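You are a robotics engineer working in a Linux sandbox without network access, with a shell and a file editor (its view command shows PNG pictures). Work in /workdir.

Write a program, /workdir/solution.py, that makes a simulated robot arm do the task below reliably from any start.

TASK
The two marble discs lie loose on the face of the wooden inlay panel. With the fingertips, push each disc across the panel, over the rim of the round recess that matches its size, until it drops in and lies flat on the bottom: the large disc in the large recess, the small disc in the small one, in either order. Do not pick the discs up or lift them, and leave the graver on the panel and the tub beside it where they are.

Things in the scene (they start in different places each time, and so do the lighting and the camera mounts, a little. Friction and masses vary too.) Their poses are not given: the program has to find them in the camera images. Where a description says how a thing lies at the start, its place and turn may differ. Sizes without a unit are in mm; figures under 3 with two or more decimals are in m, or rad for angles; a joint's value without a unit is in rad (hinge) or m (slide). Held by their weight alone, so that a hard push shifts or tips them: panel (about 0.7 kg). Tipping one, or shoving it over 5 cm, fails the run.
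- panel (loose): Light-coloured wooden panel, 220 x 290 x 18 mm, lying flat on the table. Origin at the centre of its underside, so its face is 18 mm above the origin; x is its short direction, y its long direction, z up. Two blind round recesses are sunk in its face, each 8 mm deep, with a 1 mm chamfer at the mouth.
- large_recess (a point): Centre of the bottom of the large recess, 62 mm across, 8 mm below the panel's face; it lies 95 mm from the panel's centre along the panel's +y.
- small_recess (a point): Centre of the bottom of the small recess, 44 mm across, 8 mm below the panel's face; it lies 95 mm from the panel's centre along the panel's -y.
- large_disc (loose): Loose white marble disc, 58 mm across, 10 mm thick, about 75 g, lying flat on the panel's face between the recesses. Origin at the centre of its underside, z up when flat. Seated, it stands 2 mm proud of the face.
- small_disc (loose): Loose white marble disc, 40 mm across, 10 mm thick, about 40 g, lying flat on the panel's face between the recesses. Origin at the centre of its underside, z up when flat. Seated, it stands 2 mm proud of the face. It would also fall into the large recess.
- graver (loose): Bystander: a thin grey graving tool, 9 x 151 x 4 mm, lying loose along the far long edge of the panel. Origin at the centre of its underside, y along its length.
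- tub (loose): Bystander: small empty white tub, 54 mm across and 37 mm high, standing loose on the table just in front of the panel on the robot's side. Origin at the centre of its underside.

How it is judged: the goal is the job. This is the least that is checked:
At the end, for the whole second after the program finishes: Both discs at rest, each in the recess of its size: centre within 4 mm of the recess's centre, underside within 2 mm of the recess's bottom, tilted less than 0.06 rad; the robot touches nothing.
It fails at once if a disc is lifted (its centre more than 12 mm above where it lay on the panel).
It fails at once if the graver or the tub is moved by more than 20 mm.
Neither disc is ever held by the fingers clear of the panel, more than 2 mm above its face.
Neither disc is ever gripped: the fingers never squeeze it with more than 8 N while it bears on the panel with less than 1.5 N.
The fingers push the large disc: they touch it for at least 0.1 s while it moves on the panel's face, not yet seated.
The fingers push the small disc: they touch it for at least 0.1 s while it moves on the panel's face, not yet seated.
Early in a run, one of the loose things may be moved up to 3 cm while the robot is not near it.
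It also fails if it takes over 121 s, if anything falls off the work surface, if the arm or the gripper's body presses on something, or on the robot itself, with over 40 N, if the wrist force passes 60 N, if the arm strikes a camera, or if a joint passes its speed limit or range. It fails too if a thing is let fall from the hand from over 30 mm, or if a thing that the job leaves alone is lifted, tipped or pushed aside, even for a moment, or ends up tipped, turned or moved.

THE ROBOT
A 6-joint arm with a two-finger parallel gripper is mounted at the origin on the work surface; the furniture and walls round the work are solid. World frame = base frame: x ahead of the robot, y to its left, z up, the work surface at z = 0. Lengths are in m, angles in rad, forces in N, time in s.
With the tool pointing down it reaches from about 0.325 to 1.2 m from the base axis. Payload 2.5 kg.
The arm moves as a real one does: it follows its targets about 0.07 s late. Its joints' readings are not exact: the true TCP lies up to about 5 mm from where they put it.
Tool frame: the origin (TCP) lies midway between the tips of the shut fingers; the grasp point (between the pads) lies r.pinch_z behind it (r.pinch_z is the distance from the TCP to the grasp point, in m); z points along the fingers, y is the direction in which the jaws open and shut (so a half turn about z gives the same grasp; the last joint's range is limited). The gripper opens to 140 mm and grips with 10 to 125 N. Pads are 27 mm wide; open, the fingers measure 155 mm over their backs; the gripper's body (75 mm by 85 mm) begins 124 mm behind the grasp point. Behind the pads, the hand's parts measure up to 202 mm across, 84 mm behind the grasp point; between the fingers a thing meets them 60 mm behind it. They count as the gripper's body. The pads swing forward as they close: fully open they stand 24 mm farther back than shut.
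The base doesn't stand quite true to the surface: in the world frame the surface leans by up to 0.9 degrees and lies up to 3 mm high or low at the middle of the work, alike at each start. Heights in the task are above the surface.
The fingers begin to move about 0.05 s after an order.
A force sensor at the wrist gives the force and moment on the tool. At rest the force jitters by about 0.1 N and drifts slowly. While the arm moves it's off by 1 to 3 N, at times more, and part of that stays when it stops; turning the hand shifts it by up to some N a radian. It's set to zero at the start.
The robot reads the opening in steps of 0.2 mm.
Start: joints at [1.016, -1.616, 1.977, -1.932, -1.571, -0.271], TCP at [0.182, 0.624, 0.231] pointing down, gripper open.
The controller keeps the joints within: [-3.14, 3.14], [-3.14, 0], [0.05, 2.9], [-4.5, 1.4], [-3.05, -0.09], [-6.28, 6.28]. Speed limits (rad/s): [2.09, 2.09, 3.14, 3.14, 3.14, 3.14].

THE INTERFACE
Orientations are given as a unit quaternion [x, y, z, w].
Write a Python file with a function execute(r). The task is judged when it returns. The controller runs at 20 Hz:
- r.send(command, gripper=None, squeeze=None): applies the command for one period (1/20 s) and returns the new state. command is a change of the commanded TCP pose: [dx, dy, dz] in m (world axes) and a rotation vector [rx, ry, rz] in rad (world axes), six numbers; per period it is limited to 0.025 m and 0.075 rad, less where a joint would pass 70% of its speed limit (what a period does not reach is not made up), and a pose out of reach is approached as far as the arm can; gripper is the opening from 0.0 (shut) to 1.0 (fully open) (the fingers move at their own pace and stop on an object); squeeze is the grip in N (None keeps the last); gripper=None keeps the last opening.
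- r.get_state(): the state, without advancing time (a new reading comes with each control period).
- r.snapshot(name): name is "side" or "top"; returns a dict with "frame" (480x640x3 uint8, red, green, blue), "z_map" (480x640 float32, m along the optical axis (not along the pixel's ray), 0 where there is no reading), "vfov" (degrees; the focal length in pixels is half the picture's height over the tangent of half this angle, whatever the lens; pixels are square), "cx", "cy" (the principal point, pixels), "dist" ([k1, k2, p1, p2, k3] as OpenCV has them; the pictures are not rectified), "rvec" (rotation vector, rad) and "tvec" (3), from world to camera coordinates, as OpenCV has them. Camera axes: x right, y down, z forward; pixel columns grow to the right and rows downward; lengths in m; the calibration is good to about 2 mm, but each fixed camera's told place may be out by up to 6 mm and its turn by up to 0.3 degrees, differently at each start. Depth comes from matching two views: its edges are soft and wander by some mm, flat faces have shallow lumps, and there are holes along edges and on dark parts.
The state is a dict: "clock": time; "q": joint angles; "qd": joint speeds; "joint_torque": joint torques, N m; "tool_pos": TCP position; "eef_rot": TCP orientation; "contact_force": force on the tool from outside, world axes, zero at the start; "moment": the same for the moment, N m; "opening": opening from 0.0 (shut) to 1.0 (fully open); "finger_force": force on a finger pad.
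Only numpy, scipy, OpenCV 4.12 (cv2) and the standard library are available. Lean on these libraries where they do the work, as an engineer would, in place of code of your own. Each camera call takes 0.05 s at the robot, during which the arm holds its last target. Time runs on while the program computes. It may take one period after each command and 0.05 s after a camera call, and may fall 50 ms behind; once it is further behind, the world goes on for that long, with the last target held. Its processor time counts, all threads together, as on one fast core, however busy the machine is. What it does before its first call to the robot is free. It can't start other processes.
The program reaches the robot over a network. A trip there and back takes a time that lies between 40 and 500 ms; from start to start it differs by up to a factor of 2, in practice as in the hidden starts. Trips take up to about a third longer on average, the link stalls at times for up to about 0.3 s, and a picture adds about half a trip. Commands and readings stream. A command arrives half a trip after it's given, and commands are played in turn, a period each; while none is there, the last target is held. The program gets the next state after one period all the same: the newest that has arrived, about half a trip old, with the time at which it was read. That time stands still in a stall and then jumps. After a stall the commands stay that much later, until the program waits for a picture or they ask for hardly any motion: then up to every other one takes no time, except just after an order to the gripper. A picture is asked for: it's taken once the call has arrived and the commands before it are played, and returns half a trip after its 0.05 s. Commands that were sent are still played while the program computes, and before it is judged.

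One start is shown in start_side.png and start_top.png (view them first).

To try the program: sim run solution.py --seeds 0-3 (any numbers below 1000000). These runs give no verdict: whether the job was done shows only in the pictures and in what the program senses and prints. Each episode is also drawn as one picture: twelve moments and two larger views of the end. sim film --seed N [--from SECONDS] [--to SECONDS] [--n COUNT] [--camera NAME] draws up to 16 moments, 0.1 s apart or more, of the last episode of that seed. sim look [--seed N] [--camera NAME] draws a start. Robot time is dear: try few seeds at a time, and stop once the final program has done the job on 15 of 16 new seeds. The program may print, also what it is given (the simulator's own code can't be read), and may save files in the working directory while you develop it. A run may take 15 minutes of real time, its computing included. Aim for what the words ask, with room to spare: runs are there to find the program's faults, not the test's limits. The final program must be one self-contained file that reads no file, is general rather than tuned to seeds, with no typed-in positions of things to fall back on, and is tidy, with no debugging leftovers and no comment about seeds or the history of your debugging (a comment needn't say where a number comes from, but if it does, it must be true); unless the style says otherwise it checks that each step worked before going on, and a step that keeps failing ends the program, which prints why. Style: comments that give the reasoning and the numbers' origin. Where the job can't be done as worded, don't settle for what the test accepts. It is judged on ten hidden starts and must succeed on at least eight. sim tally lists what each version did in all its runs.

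View /workdir/start_side.png

View /workdir/start_top.png

```bash
cd /workdir; ls -la; sim --help; sim run --help; nproc
```

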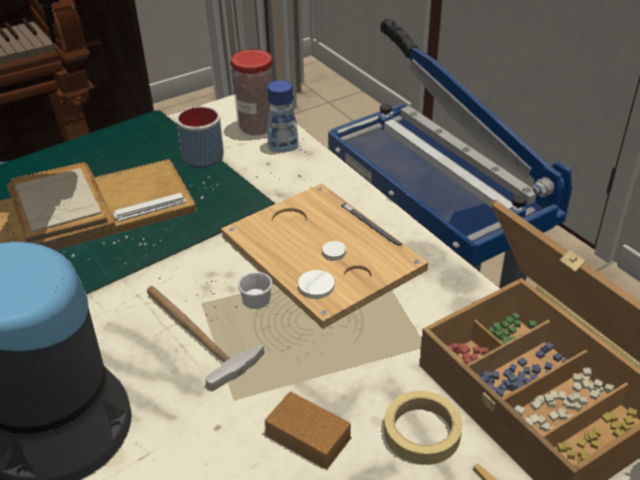

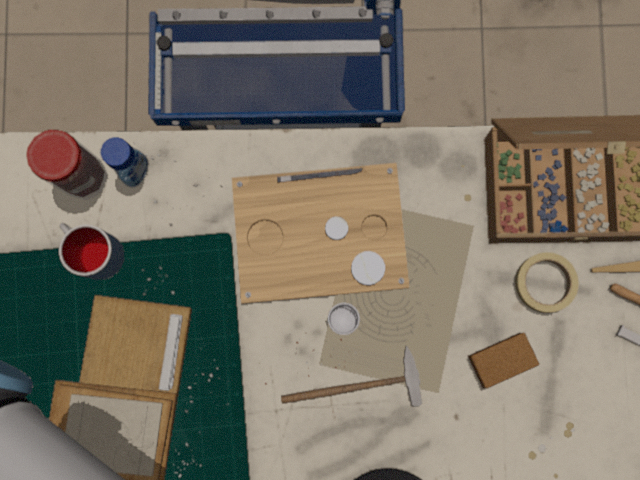

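```text
total 932
drwxr-xr-x  3 agent agent   4096 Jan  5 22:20 .
drwxr-xr-x 23 root  root    4096 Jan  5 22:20 ..
drwxr-xr-x  2 agent agent   4096 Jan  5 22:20 pics
-rw-r--r--  1 agent agent 434576 Jan  1  1970 start_side.png
-rw-r--r--  1 agent agent 500609 Jan  1  1970 start_top.png
usage: sim [-h] {run,look,film,tally} ...

positional arguments:
  {run,look,film,tally}

options:
  -h, --help            show this help message and exit
usage: sim run [-h] [--seeds SEEDS] [--film] program

positional arguments:
  program

options:
  -h, --help     show this help message and exit
  --seeds SEEDS
  --film
4
```

```bash
cd /workdir; sim look --help; sim film --help; mkdir -p data; cat > grab.py <<'E'
import numpy as np, pickle, time
def execute(r):
    s=r.get_state(); print(s, r.pinch_z, [a for a in dir(r) if not a.startswith('_')])
    out={'top':[], 'side':[]}
    for i in range(3):
        for n in out:
            out[n].append(r.snapshot(n)); print(r.get_state()['clock'])
    for n in out: print({k:v for k,v in out[n][0].items() if k not in('frame','z_map')})
    pickle.dump(out,open('data/g_%d.pkl'%int(abs(out['top'][0]['tvec'][0])*1e7),'wb'))
E
time sim run grab.py --seeds 0-7; ls -lt data pics
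```

```text
usage: sim look [-h] [--seed SEED] [--camera CAMERA]

options:
  -h, --help       show this help message and exit
  --seed SEED
  --camera CAMERA
usage: sim film [-h] [--seed SEED] [--from START] [--to STOP] [--n N]
                [--camera CAMERA]

options:
  -h, --help       show this help message and exit
  --seed SEED
  --from START
  --to STOP
  --n N
  --camera CAMERA
seed 0: ran (6.65 s)
  peaks (forces smoothed over 0.04 s; joint_speed as a share of its limit): {'wrist_N': 0.03, 'joint_speed': 0.0}
  printed:
    {'clock': 0.0, 'q': array([ 1.01599871, -1.61630055,  1.97740239, -1.9318995 , -1.57080026,
           -0.27100357]), 'qd': array([ 1.05453702e-03, -2.99268195e-04, -1.46793485e-03, -1.44123701e-03,
           -1.09725043e-03,  4.55329417e-05]), 'joint_torque': array([ 1.14453066e-01, -3.99282172e+01, -4.46819959e+01, -4.27482105e+00,
            1.09970684e-02,  1.87504329e-03]), 'tool_pos': array([0.18201217, 0.62400935, 0.23121233]), 'eef_rot': array([7.99999983e-01, 6.00000023e-01, 1.33461567e-06, 1.58817922e-06]), 'contact_force': array([0., 0., 0.]), 'moment': array([-7.30502242e-05, -1.02783999e-03,  6.21751100e-04]), 'finger_force': 0.0, 'opening': 0.9995999999999998} 0.0188 ['Unreachable', 'get_state', 'pinch_z', 'send', 'snapshot']
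    0.6
    1.5583
    2.3833
    3.3167
    4.0667
    5.0917
    {'vfov': 33.72612618675628, 'cx': 331.51711557958066, 'cy': 244.94383088947106, 'dist': array([0.05930359, 0.        , 0.        , 0.        , 0.        ]), 'rvec': array([ 2.1572799 , -2.15020871,  0.15983552]), 'tvec': array([0.08959917, 0.49543273, 1.28967679])}
    {'vfov': 33.290998225253404, 'cx': 327.3624864158445, 'cy': 235.50495235993156, 'dist': array([0.08593112, 0.        , 0.        , 0.        , 0.        ]), 'rvec': array([ 2.16921217, -0.69038075,  0.31043767]), 'tvec': array([-0.35219444,  0.24250726,  1.08967711])}
seed 1: ran (5.79 s)
  peaks (forces smoothed over 0.04 s; joint_speed as a share of its limit): {'wrist_N': 0.03, 'joint_speed': 0.0}
  printed:
    {'clock': 0.0, 'q': array([ 1.01600033, -1.61629907,  1.97740013, -1.93190111, -1.5707998 ,
           -0.27099928]), 'qd': array([-0.00013146,  0.00053678, -0.00121498, -0.00079883,  0.00220302,
            0.00154199]), 'joint_torque': array([ 1.15427462e-01, -3.99341093e+01, -4.46797720e+01, -4.27415376e+00,
            1.59623733e-02,  4.26204685e-03]), 'tool_pos': array([0.18201203, 0.62401137, 0.23121308]), 'eef_rot': array([8.00000783e-01, 5.99998957e-01, 2.36336352e-06, 9.40463535e-07]), 'contact_force': array([0., 0., 0.]), 'moment': array([0.01191325, 0.00794171, 0.00448904]), 'finger_force': 0.0, 'opening': 0.9995999999999998} 0.0188 ['Unreachable', 'get_state', 'pinch_z', 'send', 'snapshot']
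    0.5083
    1.2333
    1.9417
    2.6583
    3.5
    4.2417
    {'vfov': 33.72612618675628, 'cx': 331.51711557958066, 'cy': 244.94383088947106, 'dist': array([0.05930359, 0.        , 0.        , 0.        , 0.        ]), 'rvec': array([ 2.148368  , -2.18859199,  0.13830238]), 'tvec': array([0.082484  , 0.46112085, 1.29740322])}
    {'vfov': 33.290998225253404, 'cx': 327.3624864158445, 'cy': 235.50495235993156, 'dist': array([0.08593112, 0.        , 0.        , 0.        , 0.        ]), 'rvec': array([ 2.20785719, -0.67936095,  0.3063745 ]), 'tvec': array([-0.36389259,  0.22675512,  1.10294161])}
seed 2: ran (5.05 s)
  peaks (forces smoothed over 0.04 s; joint_speed as a share of its limit): {'wrist_N': 0.03, 'joint_speed': 0.0}
  printed:
    {'clock': 0.0, 'q': array([ 1.01600251, -1.61629901,  1.97740118, -1.93189965, -1.57080156,
           -0.27099798]), 'qd': array([-0.00034534, -0.00053401,  0.00134019, -0.00010865,  0.001372  ,
           -0.00121556]), 'joint_torque': array([ 1.14469208e-01, -3.99380701e+01, -4.46821715e+01, -4.27491063e+00,
            1.14047866e-02, -3.15899542e-03]), 'tool_pos': array([0.18201062, 0.62401049, 0.23121218]), 'eef_rot': array([8.00000518e-01, 5.99999309e-01, 1.49215697e-06, 2.22731746e-06]), 'contact_force': array([0., 0., 0.]), 'moment': array([-0.00018288,  0.00173073,  0.00130514]), 'finger_force': 0.0, 'opening': 0.9995999999999998} 0.0188 ['Unreachable', 'get_state', 'pinch_z', 'send', 'snapshot']
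    0.4
    1.0083
    1.625
    2.2833
    2.9333
    3.5417
    {'vfov': 33.72612618675628, 'cx': 331.51711557958066, 'cy': 244.94383088947106, 'dist': array([0.05930359, 0.        , 0.        , 0.        , 0.        ]), 'rvec': array([ 2.12106759, -2.18385822,  0.1485529 ]), 'tvec': array([0.09289256, 0.47708017, 1.31719328])}
    {'vfov': 33.290998225253404, 'cx': 327.3624864158445, 'cy': 235.50495235993156, 'dist': array([0.08593112, 0.        , 0.        , 0.        , 0.        ]), 'rvec': array([ 2.16799479, -0.66351831,  0.306476  ]), 'tvec': array([-0.36017383,  0.26835386,  1.09404214])}
seed 3: ran (5.02 s)
  peaks (forces smoothed over 0.04 s; joint_speed as a share of its limit): {'wrist_N': 0.03, 'joint_speed': 0.0}
  printed:
    {'clock': 0.0, 'q': array([ 1.01600093, -1.6162993 ,  1.97739956, -1.93189983, -1.57079762,
           -0.27100014]), 'qd': array([-6.27780202e-04,  1.09136076e-03,  4.37256096e-04,  2.32748010e-04,
           -6.01677360e-06, -8.12800277e-04]), 'joint_torque': array([ 1.10708436e-01, -3.99447246e+01, -4.46831838e+01, -4.26986955e+00,
            1.35251432e-02, -5.66663919e-04]), 'tool_pos': array([0.1820109 , 0.62401177, 0.23121345]), 'eef_rot': array([8.00000344e-01, 5.99999542e-01, 1.74976503e-06, 9.42093803e-09]), 'contact_force': array([0., 0., 0.]), 'moment': array([-0.00937864,  0.00146895,  0.00714957]), 'finger_force': 0.0, 'opening': 0.9995999999999998} 0.0188 ['Unreachable', 'get_state', 'pinch_z', 'send', 'snapshot']
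    0.4333
    1.0083
    1.5333
    2.2417
    2.8833
    3.525
    {'vfov': 33.72612618675628, 'cx': 331.51711557958066, 'cy': 244.94383088947106, 'dist': array([0.05930359, 0.        , 0.        , 0.        , 0.        ]), 'rvec': array([ 2.14724567, -2.17366972,  0.1360772 ]), 'tvec': array([0.08408207, 0.47549478, 1.31664827])}
    {'vfov': 33.290998225253404, 'cx': 327.3624864158445, 'cy': 235.50495235993156, 'dist': array([0.08593112, 0.        , 0.        , 0.        , 0.        ]), 'rvec': array([ 2.19560619, -0.63083555,  0.33913246]), 'tvec': array([-0.36679508,  0.22769226,  1.101873  ])}
seed 4: ran (5.16 s)
  peaks (forces smoothed over 0.04 s; joint_speed as a share of its limit): {'wrist_N': 0.03, 'joint_speed': 0.0}
  printed:
    {'clock': 0.0, 'q': array([ 1.01600071, -1.616299  ,  1.97740072, -1.93189853, -1.57079946,
           -0.27100025]), 'qd': array([ 9.46652692e-06,  6.40573380e-04, -2.38258770e-04, -1.49299257e-03,
           -4.58789849e-04,  4.53497282e-04]), 'joint_torque': array([ 1.13685587e-01, -3.99415565e+01, -4.46832039e+01, -4.27312874e+00,
            7.38634070e-03, -2.38114783e-03]), 'tool_pos': array([0.18201103, 0.62401044, 0.23121234]), 'eef_rot': array([8.00000379e-01, 5.99999495e-01, 7.97610433e-07, 1.37080801e-06]), 'contact_force': array([0., 0., 0.]), 'moment': array([ 0.0016637 , -0.00311167,  0.01456108]), 'finger_force': 0.0, 'opening': 0.9995999999999998} 0.0188 ['Unreachable', 'get_state', 'pinch_z', 'send', 'snapshot']
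    0.4083
    1.1667
    1.7917
    2.3833
    3.0
    3.6833
    {'vfov': 33.72612618675628, 'cx': 331.51711557958066, 'cy': 244.94383088947106, 'dist': array([0.05930359, 0.        , 0.        , 0.        , 0.        ]), 'rvec': array([ 2.1201249 , -2.1889015 ,  0.16742769]), 'tvec': array([0.08508509, 0.49602588, 1.28117081])}
    {'vfov': 33.290998225253404, 'cx': 327.3624864158445, 'cy': 235.50495235993156, 'dist': array([0.08593112, 0.        , 0.        , 0.        , 0.        ]), 'rvec': array([ 2.19218271, -0.65911025,  0.3386748 ]), 'tvec': array([-0.3742099 ,  0.24345405,  1.09629658])}
seed 5: ran (5.63 s)
  peaks (forces smoothed over 0.04 s; joint_speed as a share of its limit): {'wrist_N': 0.03, 'joint_speed': 0.0}
  printed:
    {'clock': 0.0, 'q': array([ 1.01600106, -1.61630072,  1.9774003 , -1.9319023 , -1.57079915,
           -0.27100228]), 'qd': array([ 6.62940421e-04,  2.04447936e-03, -5.86570293e-04, -2.25819196e-03,
            8.61372970e-04,  1.85672048e-05]), 'joint_torque': array([ 1.14130042e-01, -3.99497918e+01, -4.46877045e+01, -4.27105773e+00,
            6.18035265e-03,  2.16963367e-03]), 'tool_pos': array([0.18201151, 0.62401185, 0.23121415]), 'eef_rot': array([7.99999663e-01, 6.00000449e-01, 3.49405660e-06, 1.51942702e-07]), 'contact_force': array([0., 0., 0.]), 'moment': array([-0.01401345, -0.00492869, -0.00119554]), 'finger_force': 0.0, 'opening': 0.9995999999999998} 0.0188 ['Unreachable', 'get_state', 'pinch_z', 'send', 'snapshot']
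    0.55
    1.2417
    1.9333
    2.6417
    3.3667
    4.0833
    {'vfov': 33.72612618675628, 'cx': 331.51711557958066, 'cy': 244.94383088947106, 'dist': array([0.05930359, 0.        , 0.        , 0.        , 0.        ]), 'rvec': array([ 2.12929853, -2.1704033 ,  0.16885124]), 'tvec': array([0.0848202 , 0.48324251, 1.31129616])}
    {'vfov': 33.290998225253404, 'cx': 327.3624864158445, 'cy': 235.50495235993156, 'dist': array([0.08593112, 0.        , 0.        , 0.        , 0.        ]), 'rvec': array([ 2.18206051, -0.64045505,  0.28970164]), 'tvec': array([-0.35012014,  0.24604552,  1.09841901])}
seed 6: ran (5.18 s)
  peaks (forces smoothed over 0.04 s; joint_speed as a share of its limit): {'wrist_N': 0.03, 'joint_speed': 0.0}
  printed:
    {'clock': 0.0, 'q': array([ 1.01599856, -1.61630098,  1.97740024, -1.93190053, -1.5708021 ,
           -0.27099826]), 'qd': array([-0.00073024,  0.00171312,  0.00037591, -0.00162841, -0.00021665,
            0.00058145]), 'joint_torque': array([ 1.12288355e-01, -3.99420307e+01, -4.46824688e+01, -4.26891792e+00,
            1.57050739e-02,  2.08694589e-03]), 'tool_pos': array([0.18201364, 0.6240103 , 0.23121414]), 'eef_rot': array([8.00001618e-01, 5.99997842e-01, 3.35451905e-06, 1.78871201e-06]), 'contact_force': array([0., 0., 0.]), 'moment': array([ 0.00173328, -0.00937802,  0.00646649]), 'finger_force': 0.0, 'opening': 0.9995999999999998} 0.0188 ['Unreachable', 'get_state', 'pinch_z', 'send', 'snapshot']
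    0.4083
    0.95
    1.7333
    2.4083
    3.0417
    3.6667
    {'vfov': 33.72612618675628, 'cx': 331.51711557958066, 'cy': 244.94383088947106, 'dist': array([0.05930359, 0.        , 0.        , 0.        , 0.        ]), 'rvec': array([ 2.18108606, -2.12908239,  0.1467741 ]), 'tvec': array([0.05734033, 0.47472749, 1.31755593])}
    {'vfov': 33.290998225253404, 'cx': 327.3624864158445, 'cy': 235.50495235993156, 'dist': array([0.08593112, 0.        , 0.        , 0.        , 0.        ]), 'rvec': array([ 2.1871662 , -0.64349335,  0.31967431]), 'tvec': array([-0.35607267,  0.2432899 ,  1.11099341])}
seed 7: ran (5.61 s)
  peaks (forces smoothed over 0.04 s; joint_speed as a share of its limit): {'wrist_N': 0.03, 'joint_speed': 0.0}
  printed:
    {'clock': 0.0, 'q': array([ 1.01599915, -1.61629894,  1.97739989, -1.93190293, -1.57079945,
           -0.27100176]), 'qd': array([-0.00048699,  0.00029924,  0.00034018, -0.00057299,  0.0017549 ,
           -0.00094583]), 'joint_torque': array([ 1.13568912e-01, -3.99369647e+01, -4.46861108e+01, -4.26463274e+00,
            7.96181426e-03, -6.17112409e-03]), 'tool_pos': array([0.18201307, 0.6240119 , 0.23121337]), 'eef_rot': array([8.00000391e-01, 5.99999478e-01, 3.19961120e-06, 4.25236702e-07]), 'contact_force': array([0., 0., 0.]), 'moment': array([ 0.01105129, -0.00385201, -0.0102037 ]), 'finger_force': 0.0, 'opening': 0.9995999999999998} 0.0188 ['Unreachable', 'get_state', 'pinch_z', 'send', 'snapshot']
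    0.6083
    1.2417
    1.9583
    2.675
    3.35
    4.1083
    {'vfov': 33.72612618675628, 'cx': 331.51711557958066, 'cy': 244.94383088947106, 'dist': array([0.05930359, 0.        , 0.        , 0.        , 0.        ]), 'rvec': array([ 2.15922028, -2.18919288,  0.16937736]), 'tvec': array([0.06221532, 0.47211925, 1.29210429])}
    {'vfov': 33.290998225253404, 'cx': 327.3624864158445, 'cy': 235.50495235993156, 'dist': array([0.08593112, 0.        , 0.        , 0.        , 0.        ]), 'rvec': array([ 2.1758775 , -0.61923919,  0.33116318]), 'tvec': array([-0.36437752,  0.22665257,  1.09809537])}
8 run
data:
total 100832
-rw-r--r-- 1 agent agent 12904565 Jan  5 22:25 g_622153.pkl
-rw-r--r-- 1 agent agent 12904565 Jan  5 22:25 g_848202.pkl
-rw-r--r-- 1 agent agent 12904565 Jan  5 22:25 g_573403.pkl
-rw-r--r-- 1 agent agent 12904565 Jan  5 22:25 g_850850.pkl
-rw-r--r-- 1 agent agent 12904565 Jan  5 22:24 g_824839.pkl
-rw-r--r-- 1 agent agent 12904565 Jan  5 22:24 g_895991.pkl
-rw-r--r-- 1 agent agent 12904565 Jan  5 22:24 g_928925.pkl
-rw-r--r-- 1 agent agent 12904565 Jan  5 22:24 g_840820.pkl

pics:
total 0

real	0m25.469s
user	0m0.031s
sys	0m0.008s
```

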